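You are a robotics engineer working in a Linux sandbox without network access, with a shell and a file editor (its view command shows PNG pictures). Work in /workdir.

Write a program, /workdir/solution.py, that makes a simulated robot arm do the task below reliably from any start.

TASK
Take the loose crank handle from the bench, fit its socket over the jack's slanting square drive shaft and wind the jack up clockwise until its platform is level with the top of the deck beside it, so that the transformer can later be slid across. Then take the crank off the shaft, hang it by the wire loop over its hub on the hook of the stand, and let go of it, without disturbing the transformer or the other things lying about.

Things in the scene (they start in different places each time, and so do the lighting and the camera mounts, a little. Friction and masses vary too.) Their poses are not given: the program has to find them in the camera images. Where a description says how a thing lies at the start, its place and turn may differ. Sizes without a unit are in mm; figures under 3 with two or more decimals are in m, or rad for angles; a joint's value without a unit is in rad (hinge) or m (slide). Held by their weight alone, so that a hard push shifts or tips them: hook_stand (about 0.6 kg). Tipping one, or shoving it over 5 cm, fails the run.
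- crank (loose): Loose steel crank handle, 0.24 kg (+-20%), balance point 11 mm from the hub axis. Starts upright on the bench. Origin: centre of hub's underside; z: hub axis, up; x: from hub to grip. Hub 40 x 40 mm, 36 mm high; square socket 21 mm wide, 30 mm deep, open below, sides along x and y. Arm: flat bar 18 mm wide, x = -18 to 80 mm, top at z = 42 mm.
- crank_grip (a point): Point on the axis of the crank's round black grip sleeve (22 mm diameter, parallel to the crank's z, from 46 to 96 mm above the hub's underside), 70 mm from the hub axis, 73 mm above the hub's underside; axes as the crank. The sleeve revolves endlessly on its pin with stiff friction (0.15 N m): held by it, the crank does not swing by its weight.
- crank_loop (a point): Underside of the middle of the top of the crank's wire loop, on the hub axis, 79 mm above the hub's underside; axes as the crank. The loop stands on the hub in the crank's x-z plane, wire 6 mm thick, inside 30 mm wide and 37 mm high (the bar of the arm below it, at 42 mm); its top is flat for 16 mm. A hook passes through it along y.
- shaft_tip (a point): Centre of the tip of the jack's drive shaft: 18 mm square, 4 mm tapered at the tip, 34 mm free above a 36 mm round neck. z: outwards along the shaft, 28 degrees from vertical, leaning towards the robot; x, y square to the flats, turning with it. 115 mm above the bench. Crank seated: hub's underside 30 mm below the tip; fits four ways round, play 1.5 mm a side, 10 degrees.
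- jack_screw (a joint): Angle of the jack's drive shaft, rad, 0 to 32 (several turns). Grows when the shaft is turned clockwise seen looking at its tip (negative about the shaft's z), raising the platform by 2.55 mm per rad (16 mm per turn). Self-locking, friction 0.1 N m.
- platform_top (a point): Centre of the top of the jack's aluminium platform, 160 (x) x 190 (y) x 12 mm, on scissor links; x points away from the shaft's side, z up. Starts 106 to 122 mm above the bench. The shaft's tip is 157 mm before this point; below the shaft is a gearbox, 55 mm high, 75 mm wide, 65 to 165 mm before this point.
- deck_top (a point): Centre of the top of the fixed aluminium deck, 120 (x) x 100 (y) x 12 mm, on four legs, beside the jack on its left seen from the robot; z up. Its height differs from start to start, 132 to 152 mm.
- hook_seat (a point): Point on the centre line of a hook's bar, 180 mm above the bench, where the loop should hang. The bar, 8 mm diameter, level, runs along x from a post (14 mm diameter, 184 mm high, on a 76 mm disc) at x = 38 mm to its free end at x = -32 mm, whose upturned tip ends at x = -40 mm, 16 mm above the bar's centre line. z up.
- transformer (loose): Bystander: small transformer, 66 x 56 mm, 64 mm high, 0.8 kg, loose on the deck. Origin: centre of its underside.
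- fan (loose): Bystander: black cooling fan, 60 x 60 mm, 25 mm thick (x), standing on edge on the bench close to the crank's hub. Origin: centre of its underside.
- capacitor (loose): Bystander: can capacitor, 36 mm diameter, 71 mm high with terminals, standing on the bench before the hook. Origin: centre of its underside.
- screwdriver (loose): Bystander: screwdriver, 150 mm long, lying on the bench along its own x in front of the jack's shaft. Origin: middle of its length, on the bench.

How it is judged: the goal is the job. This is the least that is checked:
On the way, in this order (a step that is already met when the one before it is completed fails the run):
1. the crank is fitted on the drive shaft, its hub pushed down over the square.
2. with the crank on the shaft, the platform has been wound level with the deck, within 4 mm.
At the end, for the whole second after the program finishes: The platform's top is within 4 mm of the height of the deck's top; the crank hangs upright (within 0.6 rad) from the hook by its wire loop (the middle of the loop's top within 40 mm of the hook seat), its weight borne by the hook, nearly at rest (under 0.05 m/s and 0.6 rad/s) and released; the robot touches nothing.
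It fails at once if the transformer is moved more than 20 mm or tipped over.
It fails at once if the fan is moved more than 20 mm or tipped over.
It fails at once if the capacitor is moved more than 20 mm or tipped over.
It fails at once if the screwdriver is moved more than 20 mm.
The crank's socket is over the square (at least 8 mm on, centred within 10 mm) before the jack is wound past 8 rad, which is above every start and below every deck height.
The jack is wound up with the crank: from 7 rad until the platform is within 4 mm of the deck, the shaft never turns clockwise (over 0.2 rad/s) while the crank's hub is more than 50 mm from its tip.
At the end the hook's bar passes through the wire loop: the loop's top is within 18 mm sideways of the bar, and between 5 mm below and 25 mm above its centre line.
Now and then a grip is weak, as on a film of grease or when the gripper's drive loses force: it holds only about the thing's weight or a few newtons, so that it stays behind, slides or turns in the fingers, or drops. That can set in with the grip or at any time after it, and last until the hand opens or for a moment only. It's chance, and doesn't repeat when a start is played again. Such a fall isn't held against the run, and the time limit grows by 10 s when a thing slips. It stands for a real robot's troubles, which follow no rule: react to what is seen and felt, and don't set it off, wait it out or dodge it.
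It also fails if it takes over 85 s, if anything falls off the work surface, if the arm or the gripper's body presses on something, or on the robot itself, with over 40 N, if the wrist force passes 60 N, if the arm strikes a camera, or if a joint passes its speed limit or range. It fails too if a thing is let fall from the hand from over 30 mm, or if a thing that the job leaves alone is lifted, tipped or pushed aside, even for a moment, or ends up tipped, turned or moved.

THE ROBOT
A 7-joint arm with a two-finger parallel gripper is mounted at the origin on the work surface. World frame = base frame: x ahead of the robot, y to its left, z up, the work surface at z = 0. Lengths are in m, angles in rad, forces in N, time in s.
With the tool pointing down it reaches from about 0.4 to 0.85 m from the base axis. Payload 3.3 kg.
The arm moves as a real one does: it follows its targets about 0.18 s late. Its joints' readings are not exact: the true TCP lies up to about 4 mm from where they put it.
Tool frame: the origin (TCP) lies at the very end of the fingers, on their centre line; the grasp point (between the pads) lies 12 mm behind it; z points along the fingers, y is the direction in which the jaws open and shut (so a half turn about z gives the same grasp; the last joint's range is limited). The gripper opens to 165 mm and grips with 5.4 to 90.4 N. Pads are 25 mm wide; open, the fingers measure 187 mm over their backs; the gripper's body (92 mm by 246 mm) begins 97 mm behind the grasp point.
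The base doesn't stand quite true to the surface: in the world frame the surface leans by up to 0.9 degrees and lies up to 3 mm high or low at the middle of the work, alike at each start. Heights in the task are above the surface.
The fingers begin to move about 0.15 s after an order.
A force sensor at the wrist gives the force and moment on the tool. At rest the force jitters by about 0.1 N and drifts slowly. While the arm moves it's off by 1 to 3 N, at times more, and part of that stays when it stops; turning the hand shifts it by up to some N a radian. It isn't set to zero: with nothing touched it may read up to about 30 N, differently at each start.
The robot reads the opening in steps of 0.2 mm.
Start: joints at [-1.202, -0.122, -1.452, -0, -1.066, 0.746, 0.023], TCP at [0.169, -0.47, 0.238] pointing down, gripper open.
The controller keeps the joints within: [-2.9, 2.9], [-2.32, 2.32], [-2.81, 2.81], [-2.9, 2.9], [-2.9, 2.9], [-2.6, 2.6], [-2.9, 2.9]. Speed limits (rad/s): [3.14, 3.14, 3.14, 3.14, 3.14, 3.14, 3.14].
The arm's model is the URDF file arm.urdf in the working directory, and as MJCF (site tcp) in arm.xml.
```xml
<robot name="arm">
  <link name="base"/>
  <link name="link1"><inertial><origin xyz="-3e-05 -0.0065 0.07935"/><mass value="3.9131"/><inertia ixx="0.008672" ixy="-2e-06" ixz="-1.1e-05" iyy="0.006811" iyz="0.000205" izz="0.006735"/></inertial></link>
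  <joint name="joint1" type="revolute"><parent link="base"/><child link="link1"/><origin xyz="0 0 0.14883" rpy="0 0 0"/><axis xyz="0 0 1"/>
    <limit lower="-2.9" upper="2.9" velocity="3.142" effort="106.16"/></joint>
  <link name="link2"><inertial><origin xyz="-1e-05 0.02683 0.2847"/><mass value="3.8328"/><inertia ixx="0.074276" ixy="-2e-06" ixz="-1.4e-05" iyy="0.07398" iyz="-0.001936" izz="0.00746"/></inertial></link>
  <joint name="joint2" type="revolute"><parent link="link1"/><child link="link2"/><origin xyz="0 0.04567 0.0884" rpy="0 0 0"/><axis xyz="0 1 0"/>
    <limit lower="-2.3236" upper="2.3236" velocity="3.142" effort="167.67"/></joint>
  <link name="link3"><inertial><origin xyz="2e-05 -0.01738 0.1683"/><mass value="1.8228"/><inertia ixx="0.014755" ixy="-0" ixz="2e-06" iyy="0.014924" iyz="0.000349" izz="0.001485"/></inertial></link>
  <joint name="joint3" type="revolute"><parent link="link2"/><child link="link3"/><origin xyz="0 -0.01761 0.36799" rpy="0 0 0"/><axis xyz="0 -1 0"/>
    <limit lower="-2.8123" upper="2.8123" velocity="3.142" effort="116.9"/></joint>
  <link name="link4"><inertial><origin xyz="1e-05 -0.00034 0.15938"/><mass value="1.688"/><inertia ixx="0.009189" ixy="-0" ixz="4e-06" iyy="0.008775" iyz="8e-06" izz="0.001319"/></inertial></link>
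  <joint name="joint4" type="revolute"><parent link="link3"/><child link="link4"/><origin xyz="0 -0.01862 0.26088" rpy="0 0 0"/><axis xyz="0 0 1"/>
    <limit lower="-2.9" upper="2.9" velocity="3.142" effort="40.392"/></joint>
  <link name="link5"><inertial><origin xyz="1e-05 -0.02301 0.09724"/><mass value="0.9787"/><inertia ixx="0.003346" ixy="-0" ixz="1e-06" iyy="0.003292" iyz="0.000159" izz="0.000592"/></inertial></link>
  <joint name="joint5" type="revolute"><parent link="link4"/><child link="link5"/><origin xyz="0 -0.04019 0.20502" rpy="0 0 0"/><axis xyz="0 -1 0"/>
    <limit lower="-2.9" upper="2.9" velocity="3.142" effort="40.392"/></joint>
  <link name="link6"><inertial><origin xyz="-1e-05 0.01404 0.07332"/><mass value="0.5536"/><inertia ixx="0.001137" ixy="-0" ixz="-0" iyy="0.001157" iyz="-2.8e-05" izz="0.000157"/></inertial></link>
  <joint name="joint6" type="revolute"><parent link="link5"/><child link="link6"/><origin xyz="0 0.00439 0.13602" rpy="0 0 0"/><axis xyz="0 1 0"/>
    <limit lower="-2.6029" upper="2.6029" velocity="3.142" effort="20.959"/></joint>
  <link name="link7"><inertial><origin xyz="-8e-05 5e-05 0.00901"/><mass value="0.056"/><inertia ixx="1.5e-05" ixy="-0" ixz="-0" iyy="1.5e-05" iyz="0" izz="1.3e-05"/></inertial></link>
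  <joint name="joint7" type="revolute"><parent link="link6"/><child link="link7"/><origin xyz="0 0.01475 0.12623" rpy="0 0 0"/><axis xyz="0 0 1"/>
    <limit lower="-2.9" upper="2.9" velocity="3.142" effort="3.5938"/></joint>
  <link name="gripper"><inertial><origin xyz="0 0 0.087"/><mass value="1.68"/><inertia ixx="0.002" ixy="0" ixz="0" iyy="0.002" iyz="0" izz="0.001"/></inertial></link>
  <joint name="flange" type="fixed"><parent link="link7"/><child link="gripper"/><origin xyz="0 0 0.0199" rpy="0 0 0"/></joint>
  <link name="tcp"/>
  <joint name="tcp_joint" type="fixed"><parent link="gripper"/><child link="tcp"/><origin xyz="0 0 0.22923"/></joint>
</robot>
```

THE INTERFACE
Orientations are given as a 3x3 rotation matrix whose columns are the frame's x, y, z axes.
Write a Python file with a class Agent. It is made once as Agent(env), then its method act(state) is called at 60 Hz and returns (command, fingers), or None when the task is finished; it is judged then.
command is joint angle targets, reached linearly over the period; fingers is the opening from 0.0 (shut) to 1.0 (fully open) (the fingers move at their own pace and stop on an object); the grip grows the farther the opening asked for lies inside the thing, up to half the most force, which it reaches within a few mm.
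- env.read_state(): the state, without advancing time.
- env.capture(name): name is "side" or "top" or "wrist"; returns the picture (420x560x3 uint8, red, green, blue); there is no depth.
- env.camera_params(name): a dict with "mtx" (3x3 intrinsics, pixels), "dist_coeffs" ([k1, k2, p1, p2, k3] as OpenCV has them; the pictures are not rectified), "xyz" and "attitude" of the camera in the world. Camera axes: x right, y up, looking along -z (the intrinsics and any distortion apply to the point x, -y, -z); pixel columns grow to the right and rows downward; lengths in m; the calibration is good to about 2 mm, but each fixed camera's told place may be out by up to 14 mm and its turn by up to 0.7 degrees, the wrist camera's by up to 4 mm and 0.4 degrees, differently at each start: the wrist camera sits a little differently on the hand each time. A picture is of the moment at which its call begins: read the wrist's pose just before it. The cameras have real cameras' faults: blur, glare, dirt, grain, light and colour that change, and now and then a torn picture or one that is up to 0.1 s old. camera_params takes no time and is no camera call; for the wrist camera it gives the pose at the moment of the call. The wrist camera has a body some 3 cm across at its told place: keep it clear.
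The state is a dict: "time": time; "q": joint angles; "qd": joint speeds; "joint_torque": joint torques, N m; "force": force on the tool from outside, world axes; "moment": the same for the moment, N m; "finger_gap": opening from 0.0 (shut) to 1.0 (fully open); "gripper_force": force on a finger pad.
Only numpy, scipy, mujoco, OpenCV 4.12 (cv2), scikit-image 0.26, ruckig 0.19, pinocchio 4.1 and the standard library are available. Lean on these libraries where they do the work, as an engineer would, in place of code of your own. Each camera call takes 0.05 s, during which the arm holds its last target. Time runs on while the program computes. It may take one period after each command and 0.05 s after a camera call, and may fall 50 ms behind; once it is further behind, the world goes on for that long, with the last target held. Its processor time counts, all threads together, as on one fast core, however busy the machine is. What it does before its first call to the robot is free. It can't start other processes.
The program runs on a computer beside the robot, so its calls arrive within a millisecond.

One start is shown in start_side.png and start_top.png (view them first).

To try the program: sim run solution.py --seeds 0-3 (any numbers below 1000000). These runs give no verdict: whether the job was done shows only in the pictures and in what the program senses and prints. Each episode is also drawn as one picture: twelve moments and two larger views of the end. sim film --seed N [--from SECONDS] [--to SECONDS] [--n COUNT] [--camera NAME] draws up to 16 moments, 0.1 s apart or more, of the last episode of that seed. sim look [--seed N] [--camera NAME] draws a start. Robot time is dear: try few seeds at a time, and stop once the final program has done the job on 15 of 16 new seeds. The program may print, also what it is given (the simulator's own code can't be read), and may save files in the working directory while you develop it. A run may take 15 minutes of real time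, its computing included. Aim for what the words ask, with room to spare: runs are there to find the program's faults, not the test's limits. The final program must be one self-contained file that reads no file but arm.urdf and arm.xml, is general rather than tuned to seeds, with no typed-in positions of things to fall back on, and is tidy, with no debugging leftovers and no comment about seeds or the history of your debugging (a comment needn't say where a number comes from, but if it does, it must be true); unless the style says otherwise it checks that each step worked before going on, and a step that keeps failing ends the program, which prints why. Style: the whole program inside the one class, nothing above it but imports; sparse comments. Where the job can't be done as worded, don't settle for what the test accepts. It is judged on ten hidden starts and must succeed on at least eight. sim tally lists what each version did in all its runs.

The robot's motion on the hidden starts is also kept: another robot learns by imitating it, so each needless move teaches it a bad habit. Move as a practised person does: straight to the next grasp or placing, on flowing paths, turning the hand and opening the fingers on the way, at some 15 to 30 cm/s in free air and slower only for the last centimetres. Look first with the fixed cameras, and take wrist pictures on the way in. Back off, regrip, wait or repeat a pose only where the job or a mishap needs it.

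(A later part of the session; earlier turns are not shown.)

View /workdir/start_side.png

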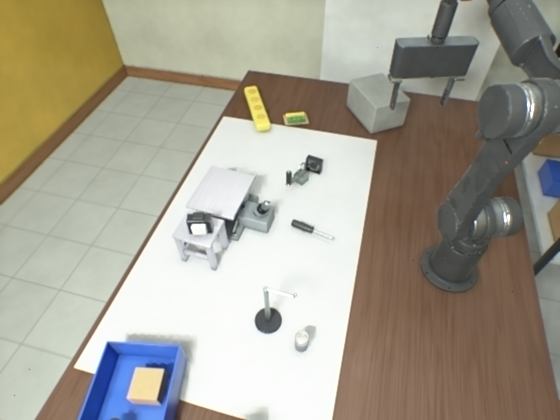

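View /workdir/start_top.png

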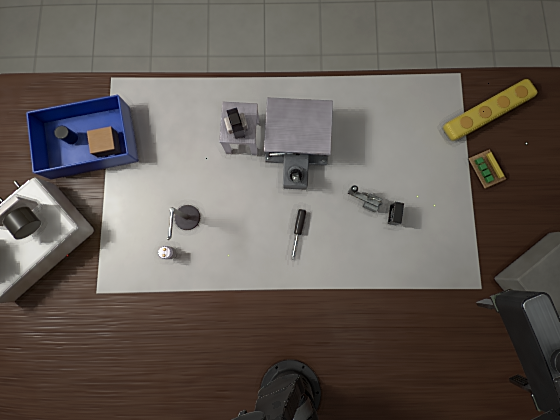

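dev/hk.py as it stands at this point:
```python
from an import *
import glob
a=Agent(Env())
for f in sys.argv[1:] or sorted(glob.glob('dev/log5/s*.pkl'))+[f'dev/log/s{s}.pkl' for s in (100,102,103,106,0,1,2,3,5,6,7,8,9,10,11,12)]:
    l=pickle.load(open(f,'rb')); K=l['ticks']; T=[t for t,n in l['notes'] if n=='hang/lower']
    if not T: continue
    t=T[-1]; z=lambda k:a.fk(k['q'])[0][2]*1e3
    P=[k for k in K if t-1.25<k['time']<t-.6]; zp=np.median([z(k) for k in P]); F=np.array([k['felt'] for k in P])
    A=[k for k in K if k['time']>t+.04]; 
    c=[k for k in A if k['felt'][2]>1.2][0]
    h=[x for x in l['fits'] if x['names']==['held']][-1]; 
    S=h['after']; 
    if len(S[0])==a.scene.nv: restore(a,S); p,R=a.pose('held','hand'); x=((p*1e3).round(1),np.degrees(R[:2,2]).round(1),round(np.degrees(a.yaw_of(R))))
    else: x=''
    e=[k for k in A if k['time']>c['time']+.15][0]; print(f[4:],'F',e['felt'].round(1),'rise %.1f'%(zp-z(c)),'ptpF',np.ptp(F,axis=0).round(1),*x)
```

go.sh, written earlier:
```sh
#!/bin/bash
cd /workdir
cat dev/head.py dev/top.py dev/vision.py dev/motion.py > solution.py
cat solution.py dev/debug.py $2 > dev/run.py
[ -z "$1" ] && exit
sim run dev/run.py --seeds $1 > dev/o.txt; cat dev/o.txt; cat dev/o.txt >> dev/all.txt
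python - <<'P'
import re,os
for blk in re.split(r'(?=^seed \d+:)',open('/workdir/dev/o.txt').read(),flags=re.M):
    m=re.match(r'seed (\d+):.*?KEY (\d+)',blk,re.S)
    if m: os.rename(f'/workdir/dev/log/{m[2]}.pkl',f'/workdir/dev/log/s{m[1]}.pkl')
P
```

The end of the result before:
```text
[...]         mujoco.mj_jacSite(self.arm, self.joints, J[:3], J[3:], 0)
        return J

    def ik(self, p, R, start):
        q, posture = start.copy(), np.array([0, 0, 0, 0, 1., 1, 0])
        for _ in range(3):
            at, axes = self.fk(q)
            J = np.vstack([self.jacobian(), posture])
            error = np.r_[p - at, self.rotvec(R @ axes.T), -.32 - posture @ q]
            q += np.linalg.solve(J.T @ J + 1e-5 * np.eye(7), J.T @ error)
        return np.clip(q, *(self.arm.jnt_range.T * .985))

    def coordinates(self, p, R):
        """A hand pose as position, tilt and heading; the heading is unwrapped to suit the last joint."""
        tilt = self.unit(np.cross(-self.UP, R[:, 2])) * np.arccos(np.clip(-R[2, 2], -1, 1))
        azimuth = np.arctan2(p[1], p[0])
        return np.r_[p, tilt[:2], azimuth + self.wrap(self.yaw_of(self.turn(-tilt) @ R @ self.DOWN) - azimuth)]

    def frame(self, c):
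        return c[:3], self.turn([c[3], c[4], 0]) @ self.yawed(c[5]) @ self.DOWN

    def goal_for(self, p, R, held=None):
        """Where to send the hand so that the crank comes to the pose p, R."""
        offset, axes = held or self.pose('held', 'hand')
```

```bash
cd /workdir && dev/go.sh 400-407 dev/touch.py 2>&1 | cut -c1-260
```

```text
seed 400: ran (35.97 s, 0.07 s of it while the program computed)
  peaks (forces smoothed over 0.04 s; joint_speed as a share of its limit): {'wrist_N': 12.38, 'joint_speed': 0.62}
  printed:
    TOUCH deck-platform 0.3 mm, slope 8.0 mrad
    KEY 94307 0.0:survey 0.5:survey/find_on_bench 0.6:pick_up/grasp 5.7:seat 9.6:seat/insert 11.4:seat 11.5:wind 15.2:unseat 16.4:hang 19.6:hang/lower 20.2:hang 21.9:hang/hangs 22.2:probe 34.7:
    deck [109.4 163.3 140.5] shortfall 0.1 bench [-1.1  5.4 -2. ]
    heights [(140.7, 7.8, 0.026), (140.4, 6.9, 0.025), (141.9, 8.1, 0.028), (140.6, 7.6, 0.026), (140.9, 7.1, 0.025), (141.3, 7.4, 0.026), (140.5, 6.9, 0.027)]
seed 401: ran (37.18 s, 0.22 s of it while the program computed)
  peaks (forces smoothed over 0.04 s; joint_speed as a share of its limit): {'wrist_N': 11.36, 'joint_speed': 0.48}
  printed:
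    TOUCH deck-platform 0.0 mm, slope 8.3 mrad
    KEY 33485 0.0:survey 0.5:survey/find_on_bench 0.7:pick_up/grasp 4.4:seat 8.7:seat/insert 10.6:seat 10.7:wind 15.9:unseat 17.2:hang 20.9:hang/lower 21.5:hang 23.2:hang/hangs 23.5:probe 35.8:
    deck [132.1 168.  148.7] shortfall 0.2 bench [-0.8  6.4  6.4]
    heights [(148.3, 5.8, 0.026), (148.1, 5.4, 0.026), (148.1, 4.9, 0.024), (148.5, 4.8, 0.023), (148.6, 4.7, 0.026), (148.6, 4.8, 0.026), (148.7, 4.7, 0.026)]
seed 402: ran (34.51 s, 0.12 s of it while the program computed)
  peaks (forces smoothed over 0.04 s; joint_speed as a share of its limit): {'wrist_N': 11.15, 'joint_speed': 0.5}
  printed:
    TOUCH deck-platform 0.3 mm, slope 8.6 mrad
    KEY 52827 0.0:survey 0.5:survey/find_on_bench 0.6:pick_up/grasp 4.2:seat 7.5:seat/insert 9.3:seat 9.4:wind 13.4:unseat 14.6:hang 18.5:hang/lower 19.2:hang 20.9:hang/hangs 21.2:probe 33.2:
    deck [129.8 162.1 134.6] shortfall 0.1 bench [-1.4  5.5  4.1]
    heights [(135.0, 0.6, 0.026), (135.0, 0.6, 0.025), (135.1, 0.3, 0.025), (135.1, 0.0, 0.027), (135.0, -0.5, 0.029), (134.6, -0.8, 0.031)]
seed 403: ran (39.07 s, 0.13 s of it while the program computed)
  peaks (forces smoothed over 0.04 s; joint_speed as a share of its limit): {'wrist_N': 12.1, 'joint_speed': 0.65}
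  printed:
    TOUCH deck-platform -0.8 mm, slope 8.7 mrad
    KEY 98857 0.0:survey 0.5:survey/find_on_bench 0.6:pick_up/grasp 5.5:seat 9.5:seat/insert 11.3:seat 11.4:wind 17.5:unseat 18.8:hang 22.5:hang/lower 23.1:hang 24.8:hang/hangs 25.1:probe 37.7:
    deck [120.2 164.4 152.8] shortfall 0.1 bench [-1.3  4.8 -0.2]
    heights [(152.1, 3.0, 0.022), (152.3, 2.9, 0.021), (152.0, 2.7, 0.023), (152.4, 2.8, 0.023), (152.8, 2.8, 0.025), (152.9, 2.7, 0.026), (152.8, 2.5, 0.026)]
seed 404: ran (35.01 s, 0.21 s of it while the program computed)
  peaks (forces smoothed over 0.04 s; joint_speed as a share of its limit): {'wrist_N': 9.82, 'joint_speed': 0.41}
  printed:
    TOUCH deck-platform -0.1 mm, slope 8.6 mrad
    KEY 10531 0.0:survey 0.5:survey/find_on_bench 0.6:pick_up/grasp 4.9:seat 8.3:seat/insert 10.0:seat 10.2:wind 14.7:unseat 15.9:hang 19.0:hang/lower 19.6:hang 21.4:hang/hangs 21.6:probe 33.6:
    deck [112.4 165.3 132.8] shortfall -0.1 bench [-2.   3.2  3.6]
    heights [(133.3, -3.4, 0.028), (133.4, -3.8, 0.026), (133.1, -3.8, 0.025), (133.1, -4.4, 0.025), (132.8, -4.5, 0.026)]
seed 405: ran (35.6 s, 0.08 s of it while the program computed)
  peaks (forces smoothed over 0.04 s; joint_speed as a share of its limit): {'wrist_N': 9.14, 'joint_speed': 0.44}
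  printed:
    TOUCH deck-platform -0.4 mm, slope 8.3 mrad
    KEY 47456 0.0:survey 0.5:survey/find_on_bench 0.6:pick_up/grasp 4.7:seat 8.4:seat/insert 10.3:seat 10.4:wind 14.5:unseat 15.7:hang 19.6:hang/lower 20.1:hang 21.8:hang/hangs 22.1:probe 34.3:
    deck [119.8 166.2 135.4] shortfall 0.1 bench [-1.1  0.5  0.7]
    heights [(134.8, 0.3, 0.026), (134.7, -0.2, 0.025), (135.0, -0.6, 0.024), (135.1, -0.7, 0.026), (135.3, -0.6, 0.027), (135.4, -0.7, 0.027)]
seed 406: ran (38.18 s, 0.1 s of it while the program computed)
  peaks (forces smoothed over 0.04 s; joint_speed as a share of its limit): {'wrist_N': 12.73, 'joint_speed': 0.52}
  printed:
    TOUCH deck-platform -0.4 mm, slope 8.3 mrad
    KEY 19270 0.0:survey 0.5:survey/find_on_bench 0.6:pick_up/grasp 5.9:seat 9.5:seat/insert 11.5:seat 11.6:wind 17.6:unseat 18.9:hang 22.6:hang/lower 23.2:hang 25.0:hang/hangs 25.2:probe 36.8:
    deck [134.8 170.5 150.4] shortfall 0.1 bench [-1.3  6.5 -0.1]
    heights [(150.6, 2.3, 0.026), (150.4, 2.3, 0.028), (150.2, 2.1, 0.026), (150.5, 1.8, 0.024), (150.7, 1.7, 0.024), (150.5, 1.5, 0.024), (150.4, 1.4, 0.024)]
seed 407: ran (36.42 s, 0.13 s of it while the program computed)
  peaks (forces smoothed over 0.04 s; joint_speed as a share of its limit): {'wrist_N': 13.0, 'joint_speed': 0.59}
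  printed:
    TOUCH deck-platform -1.2 mm, slope 8.4 mrad
    KEY 22735 0.0:survey 0.5:survey/find_on_bench 0.6:pick_up/grasp 5.8:seat 9.9:seat/insert 11.6:seat 11.8:wind 16.7:unseat 18.0:hang 21.1:hang/lower 21.7:hang 23.4:hang/hangs 23.7:probe 35.0:
    deck [ 97.  165.2 142.1] shortfall 0.2 bench [-0.3  4.1  2.2]
    heights [(142.4, 0.9, 0.026), (142.3, 0.8, 0.027), (142.4, 1.0, 0.031), (142.6, 1.1, 0.027), (142.3, 0.6, 0.026), (142.1, 0.6, 0.027), (142.1, 0.3, 0.03)]
seed 400 drawn, picture: /workdir/pics/film_98_400.png
seed 401 drawn, picture: /workdir/pics/film_98_401.png
seed 402 drawn, picture: /workdir/pics/film_98_402.png
seed 403 drawn, picture: /workdir/pics/film_98_403.png
seed 404 drawn, picture: /workdir/pics/film_98_404.png
seed 405 drawn, picture: /workdir/pics/film_98_405.png
seed 406 drawn, picture: /workdir/pics/film_98_406.png
seed 407 drawn, picture: /workdir/pics/film_98_407.png
8 run
```

```bash
cd /workdir && sim run solution.py --seeds 408-415 2>&1 | cut -c1-260
```

View /workdir/pics/film_98_400.png

```text
seed 408: ran (25.97 s, 0.17 s of it while the program computed)
  peaks (forces smoothed over 0.04 s; joint_speed as a share of its limit): {'wrist_N': 14.55, 'joint_speed': 0.43}
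seed 409: ran (22.35 s, 0.08 s of it while the program computed)
  peaks (forces smoothed over 0.04 s; joint_speed as a share of its limit): {'wrist_N': 10.08, 'joint_speed': 0.49}
seed 410: ran (25.51 s, 0.14 s of it while the program computed)
  peaks (forces smoothed over 0.04 s; joint_speed as a share of its limit): {'wrist_N': 13.5, 'joint_speed': 0.55}
seed 411: ran (26.12 s, 0.07 s of it while the program computed)
  peaks (forces smoothed over 0.04 s; joint_speed as a share of its limit): {'wrist_N': 13.78, 'joint_speed': 0.48}
seed 412: ran (24.54 s, 0.11 s of it while the program computed)
  peaks (forces smoothed over 0.04 s; joint_speed as a share of its limit): {'wrist_N': 14.25, 'joint_speed': 0.56}
seed 413: ran (22.65 s, 0.13 s of it while the program computed)
  peaks (forces smoothed over 0.04 s; joint_speed as a share of its limit): {'wrist_N': 11.69, 'joint_speed': 0.42}
seed 414: ran (25.55 s, 0.07 s of it while the program computed)
  peaks (forces smoothed over 0.04 s; joint_speed as a share of its limit): {'wrist_N': 11.64, 'joint_speed': 0.32}
seed 415: ran (26.02 s, 0.07 s of it while the program computed)
  peaks (forces smoothed over 0.04 s; joint_speed as a share of its limit): {'wrist_N': 16.95, 'joint_speed': 0.48}
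seed 408 drawn, picture: /workdir/pics/film_106_408.png
seed 409 drawn, picture: /workdir/pics/film_106_409.png
seed 410 drawn, picture: /workdir/pics/film_106_410.png
seed 411 drawn, picture: /workdir/pics/film_106_411.png
seed 412 drawn, picture: /workdir/pics/film_106_412.png
seed 413 drawn, picture: /workdir/pics/film_106_413.png
seed 414 drawn, picture: /workdir/pics/film_106_414.png
seed 415 drawn, picture: /workdir/pics/film_106_415.png
8 run
```

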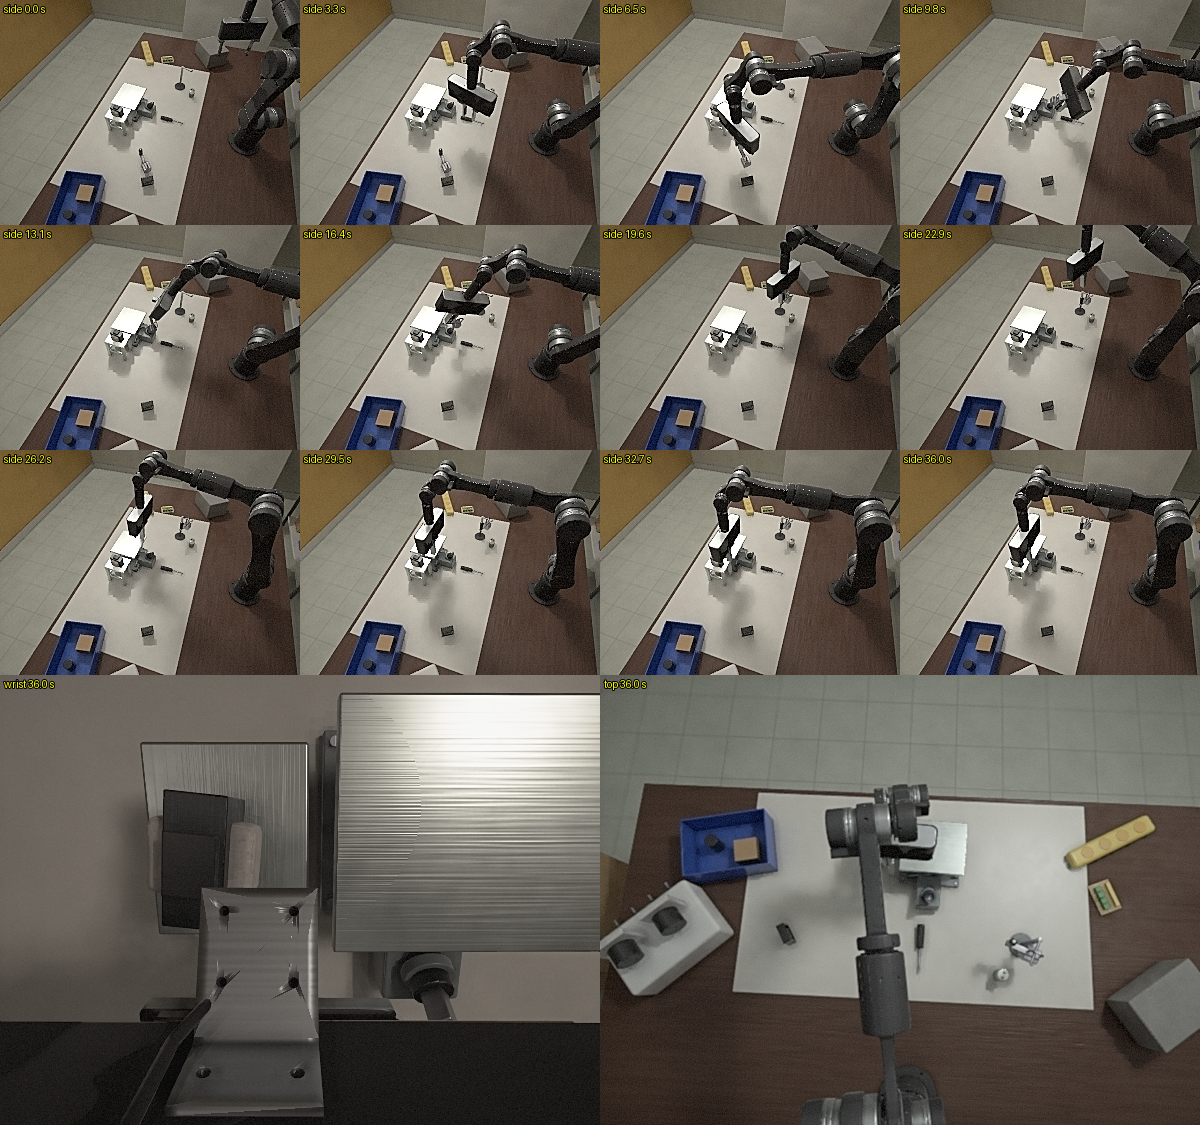

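```bash
cd /workdir && python - <<'P'
import cv2,numpy as np
def m(pref,seeds,x0,name):
    t=[]
    for s in seeds:
        im=cv2.imread(f'pics/film_{pref}_{s}.png')[675:,x0:x0+600].copy()
        cv2.putText(im,str(s),(480,30),0,1,(0,255,255),2); t.append(im)
    cv2.imwrite(name,np.vstack([np.hstack(t[:4]),np.hstack(t[4:])]))
m(106,range(408,416),0,'dev/e1.png'); m(106,range(408,416),600,'dev/e2.png'); m(98,range(400,408),600,'dev/e3.png')
P
sim tally | tail -4; cd dev; for s in 400 401 402 403 404 405 406 407; do OPENBLAS_NUM_THREADS=1 python hk.py log/s$s.pkl 2>&1 | tail -2 | cut -c1-220; done
```

View /workdir/dev/e1.png

View /workdir/dev/e2.png

View /workdir/dev/e3.png

```text
version 16, dev/run.py: 2 runs, on seeds 8,204; peak wrist force 12 N, highest fall 0 mm, largest shift of a thing to be left alone 0 mm
version 17, dev/run.py: 8 runs, on seeds 300-307; peak wrist force 13 N, highest fall 0 mm, largest shift of a thing to be left alone 0 mm
version 18, dev/run.py: 8 runs, on seeds 400-407; peak wrist force 13 N, highest fall 0 mm, largest shift of a thing to be left alone 0 mm
version 19, solution.py as it stands: 8 runs, on seeds 408-415; peak wrist force 17 N, highest fall 0 mm, largest shift of a thing to be left alone 0 mm
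                  ~~~~^^^^^^^^
FileNotFoundError: [Errno 2] No such file or directory: 'log/s400.pkl'
                  ~~~~^^^^^^^^
FileNotFoundError: [Errno 2] No such file or directory: 'log/s401.pkl'
                  ~~~~^^^^^^^^
FileNotFoundError: [Errno 2] No such file or directory: 'log/s402.pkl'
                  ~~~~^^^^^^^^
FileNotFoundError: [Errno 2] No such file or directory: 'log/s403.pkl'
                  ~~~~^^^^^^^^
FileNotFoundError: [Errno 2] No such file or directory: 'log/s404.pkl'
                  ~~~~^^^^^^^^
FileNotFoundError: [Errno 2] No such file or directory: 'log/s405.pkl'
                  ~~~~^^^^^^^^
FileNotFoundError: [Errno 2] No such file or directory: 'log/s406.pkl'
                  ~~~~^^^^^^^^
FileNotFoundError: [Errno 2] No such file or directory: 'log/s407.pkl'
```

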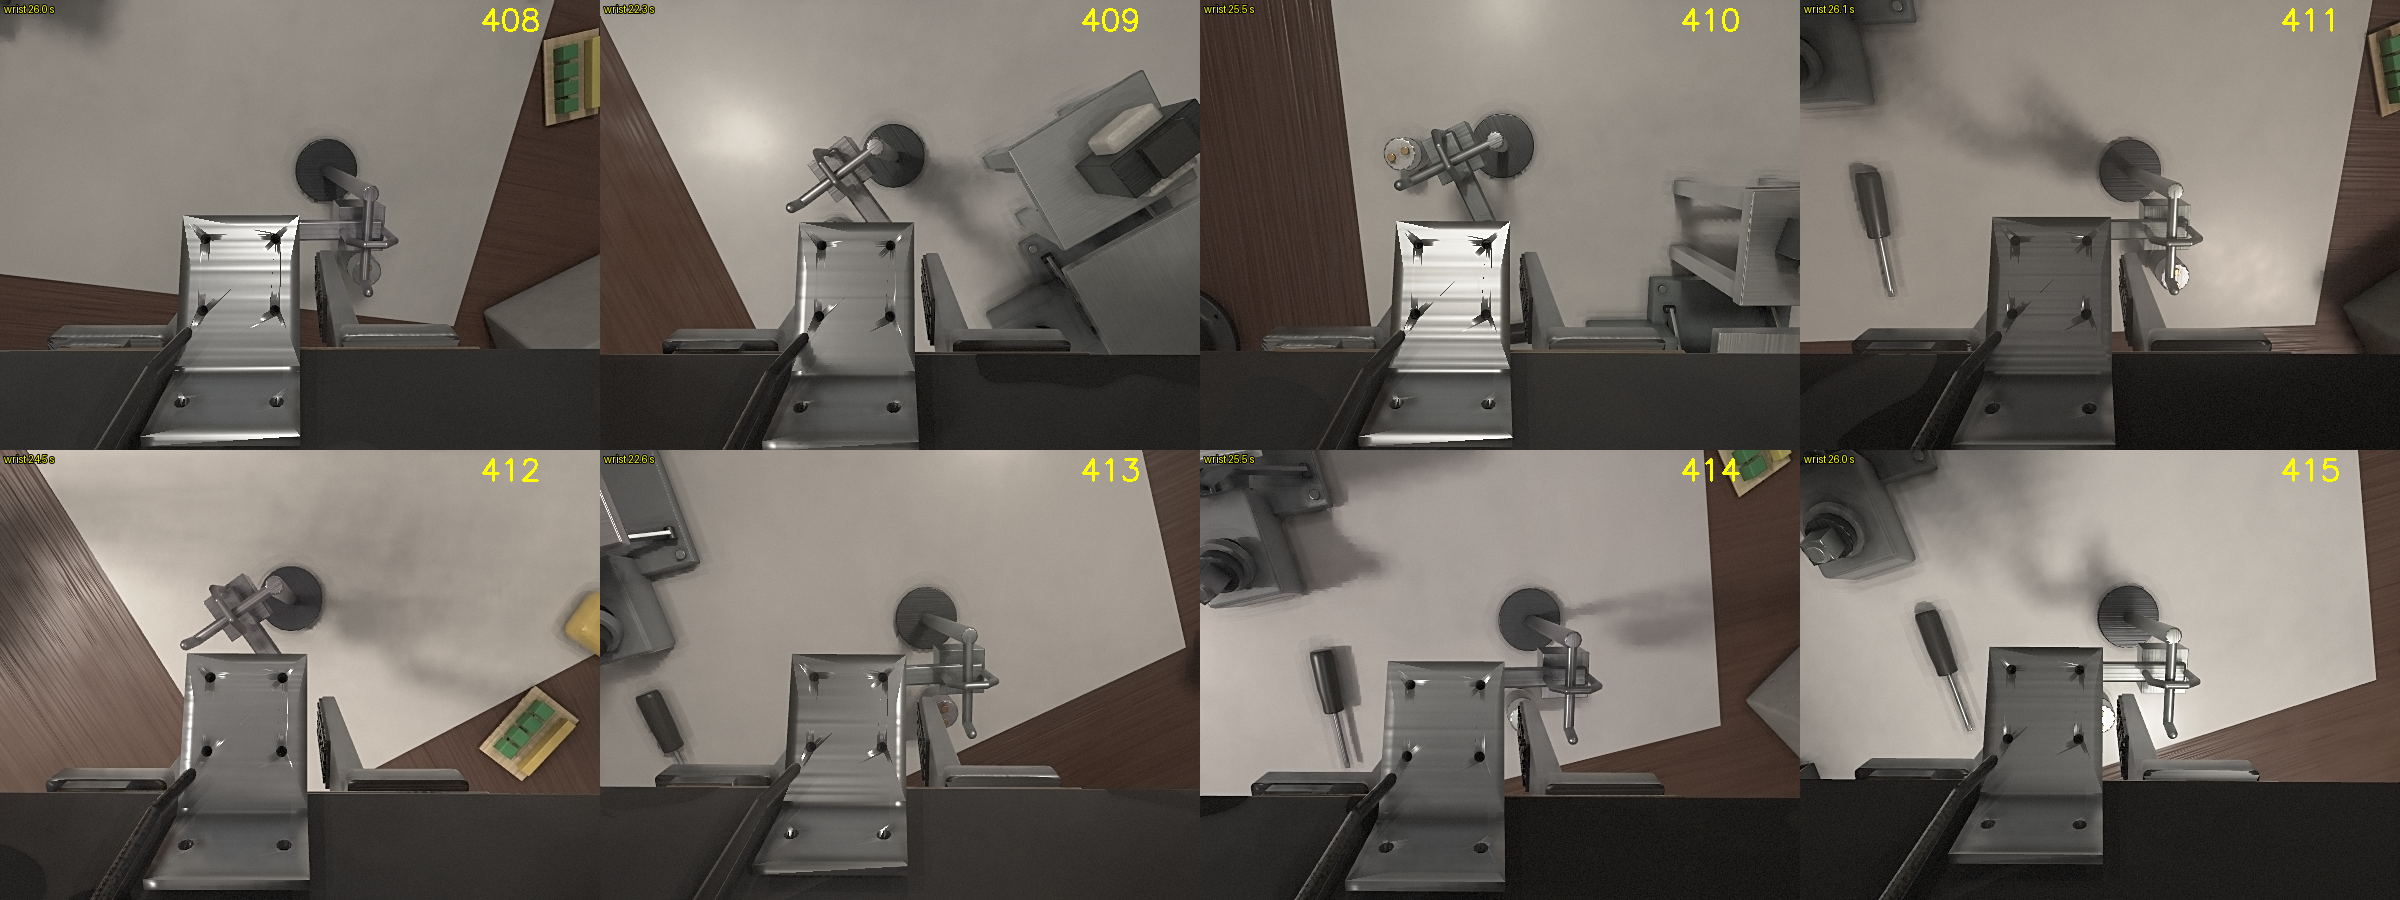

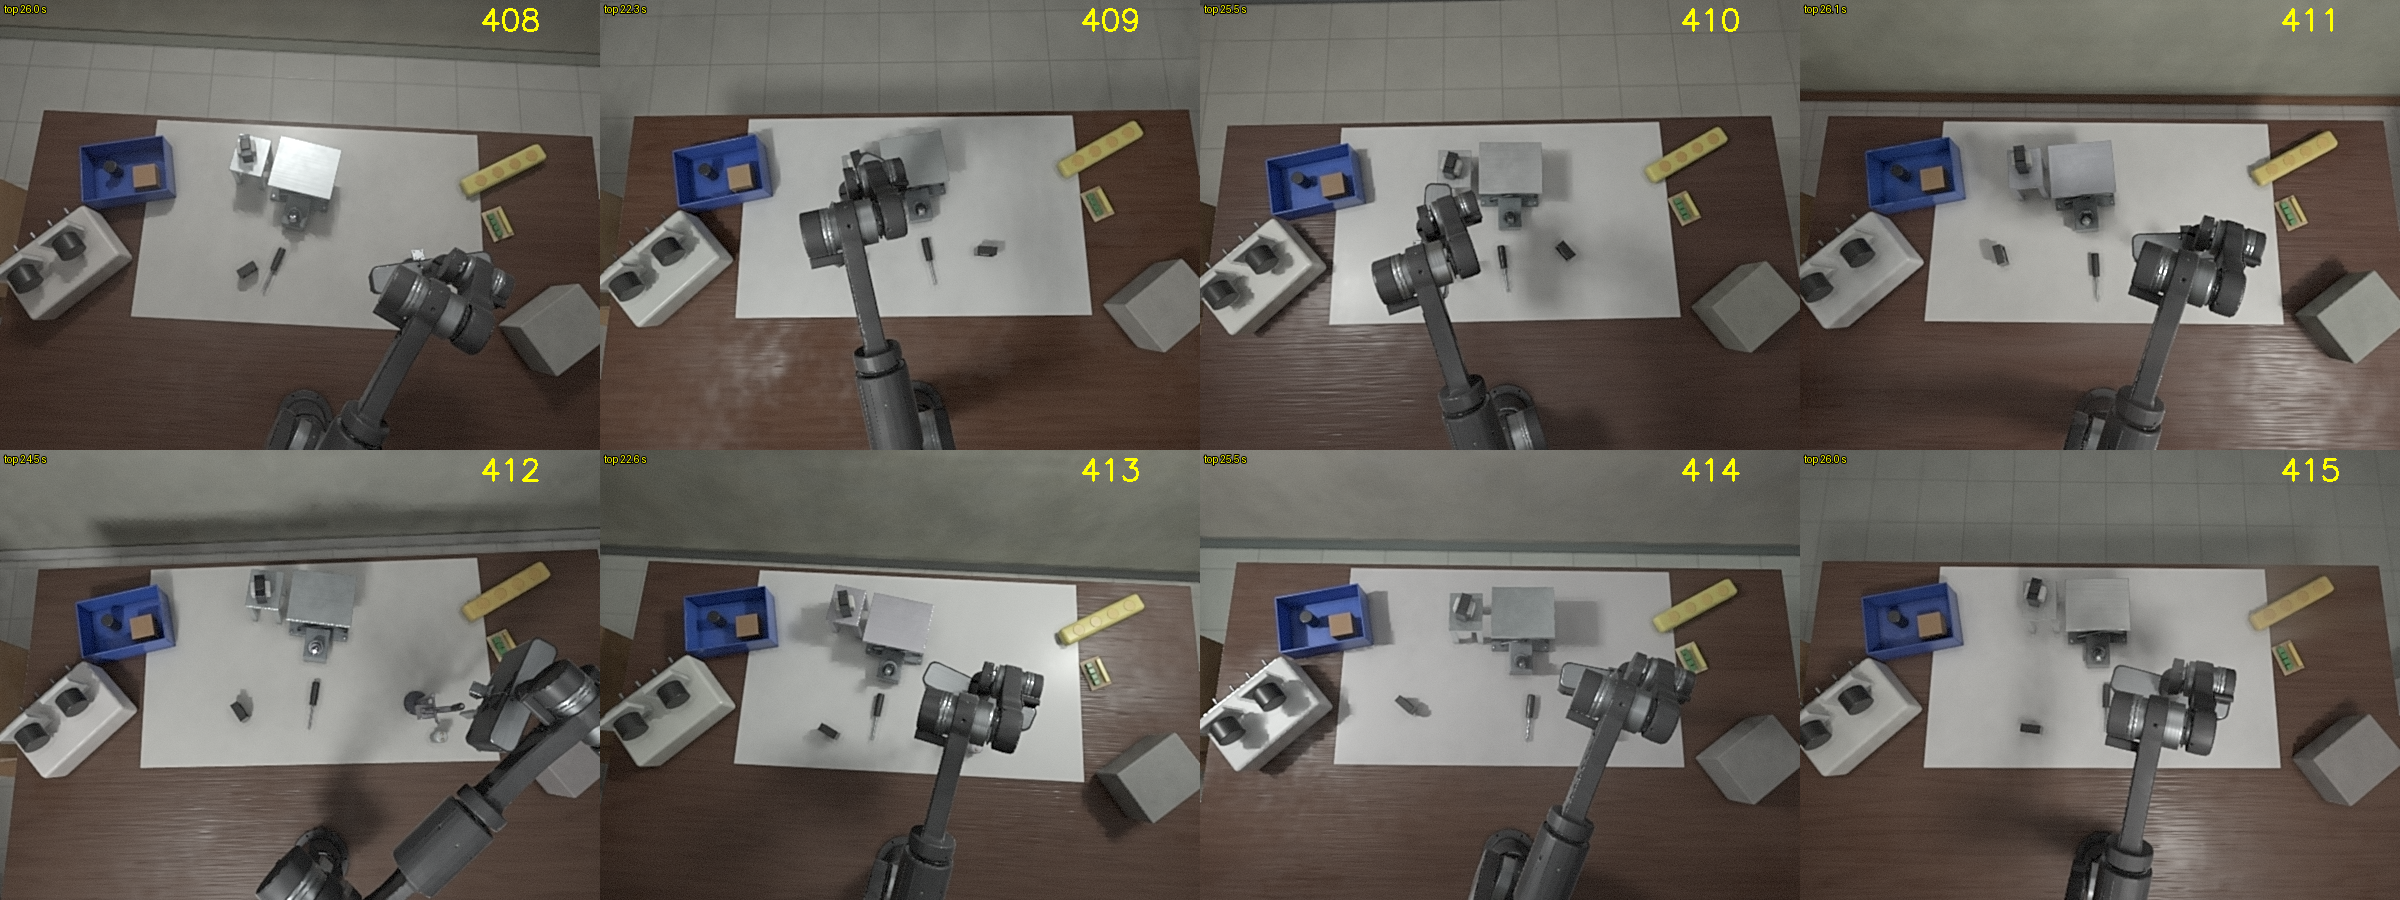

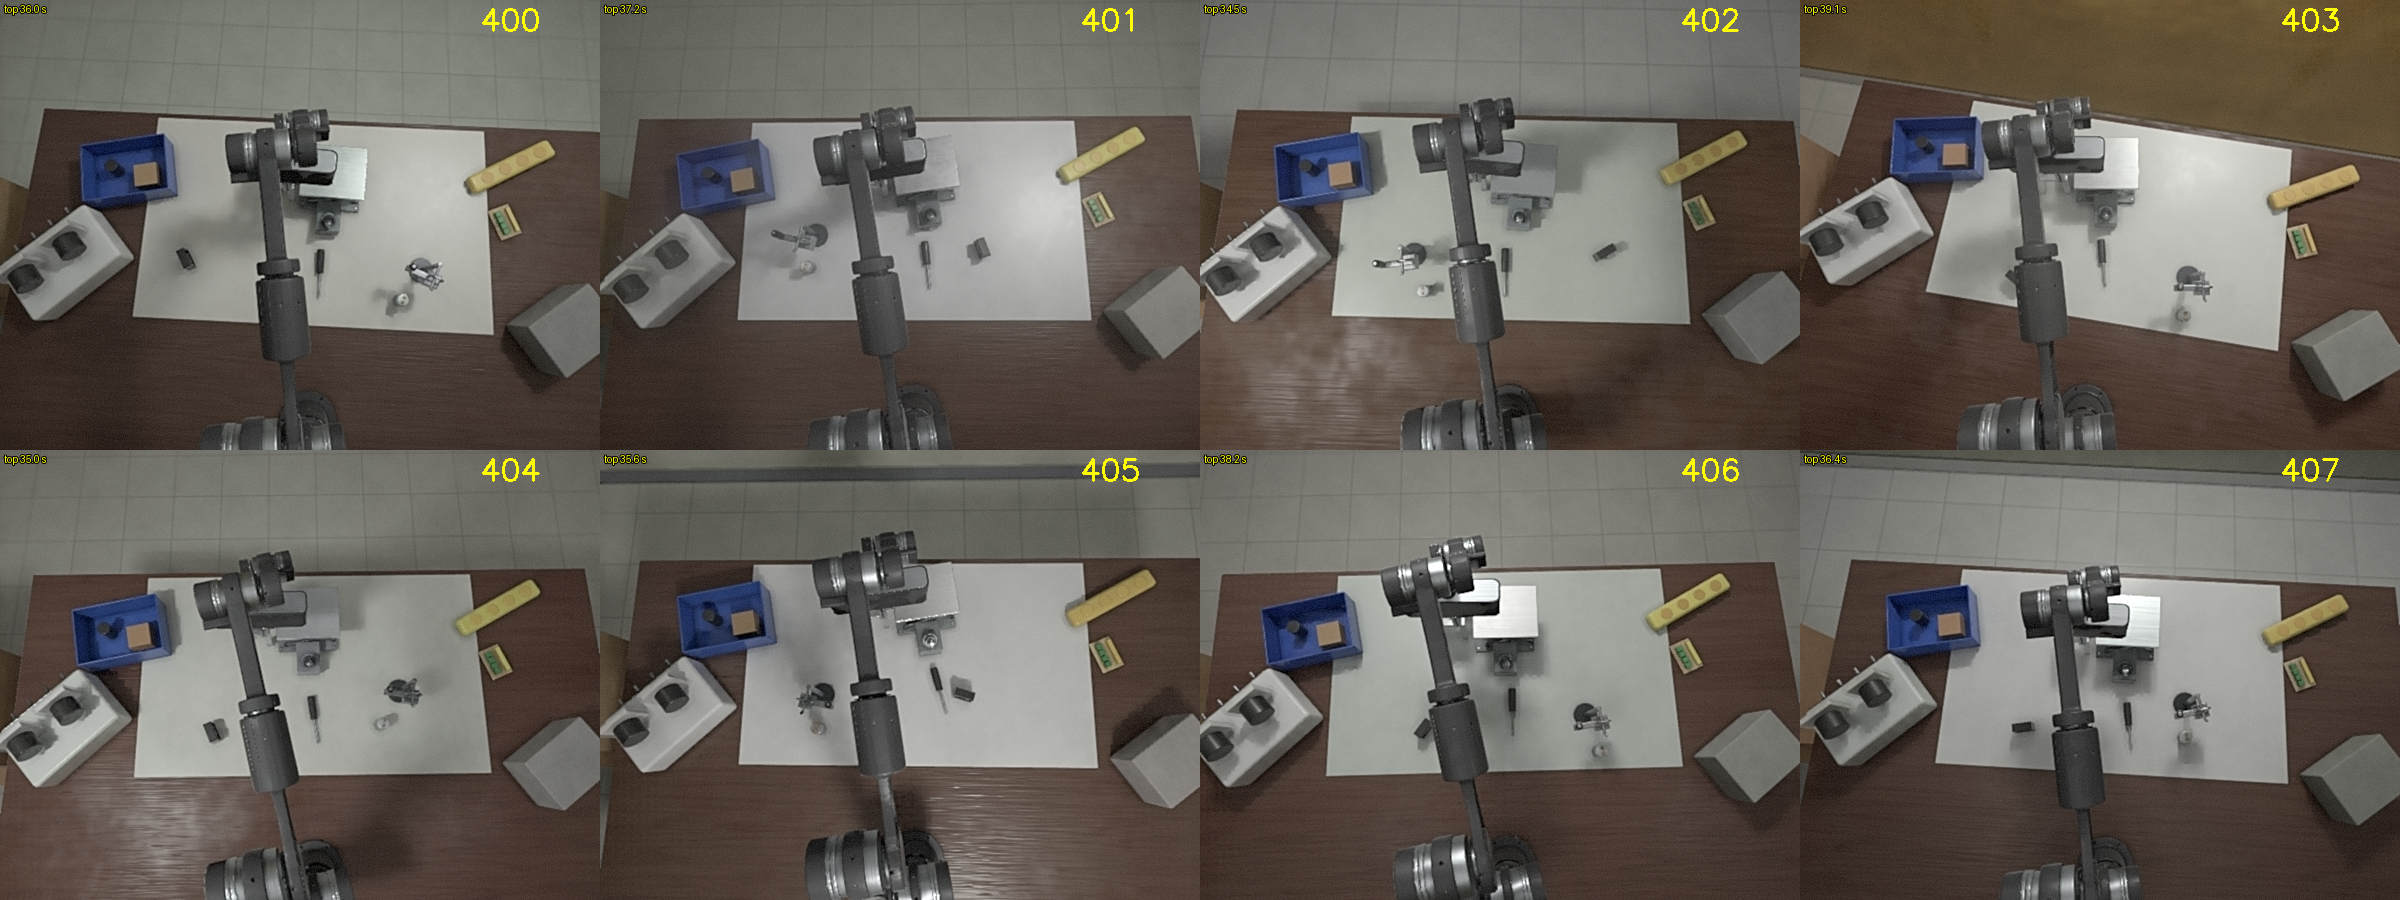

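```bash
cd /workdir; for s in 400 401 402 403 404 405 406 407; do OPENBLAS_NUM_THREADS=1 python dev/hk.py dev/log/s$s.pkl 2>&1 | tail -2 | cut -c1-220; done; md5sum solution.py; grep -n -i -E "seed|debug|pickle|open\(|print\(|TODO" solution.py; grep -n -E "^[a-zA-Z]" solution.py; sim tally | head -3
```

```text
log/s400.pkl F [-0.3  0.7  4.3] rise 21.2 ptpF [2.6 2.  3. ] [ -1.1   0.4 -20.1] [-0.3 -0.2] 86
log/s401.pkl F [ 0.2 -0.3  4.2] rise 20.8 ptpF [2.4 1.7 2.1] [ -0.5   0.1 -20.1] [-0.5 -0.4] 68
log/s402.pkl F [-0.1  0.6  0.8] rise 16.1 ptpF [2.5 1.  1.3] [ -0.8  -0.1 -22.4] [ 0.  -0.5] 86
log/s403.pkl F [-0.4  0.6  5.3] rise 21.5 ptpF [1.8 2.3 2.2] [ -1.2   0.3 -21.3] [-0.5 -0.5] 89
log/s404.pkl F [0.1 0.1 1.9] rise 19.5 ptpF [2.6 2.  1.3] [ -1.7  -0.2 -18.4] [ 0.2 -0.3] 93
log/s405.pkl F [ 0.  -0.5  3.6] rise 19.3 ptpF [2.5 1.6 1.4] [  0.1  -0.3 -18.3] [-0.6 -0.4] -34
log/s406.pkl F [-0.7  0.3  5.2] rise 22.6 ptpF [1.9 1.6 2.3] [ -0.5   0.2 -21.8] [-0.4 -0.2] 88
log/s407.pkl F [-0.8 -0.   3.6] rise 22.5 ptpF [2.9 2.2 1.1] [ -1.2   1.1 -21. ] [0.3 2.9] 4
3d5d7c431e99db71d421db5a615673ad  solution.py
74:            print(f'Stopped: {error}.')
102:                print(f'Recovering: {mishap}.')
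1:import itertools
2:from types import SimpleNamespace
4:import cv2
5:import mujoco
6:import numpy as np
7:from scipy.interpolate import RegularGridInterpolator
8:from scipy.spatial.transform import Rotation
11:class Agent:
versions 1-7: 41 runs
version 8, dev/run.py: 8 runs, on seeds 0-7; peak wrist force 16 N, highest fall 69 mm, largest shift of a thing to be left alone 364 mm
version 9, dev/run.py: 3 runs, on seeds 0-1,4; peak wrist force 24 N, highest fall 72 mm, largest shift of a thing to be left alone 111 mm
```

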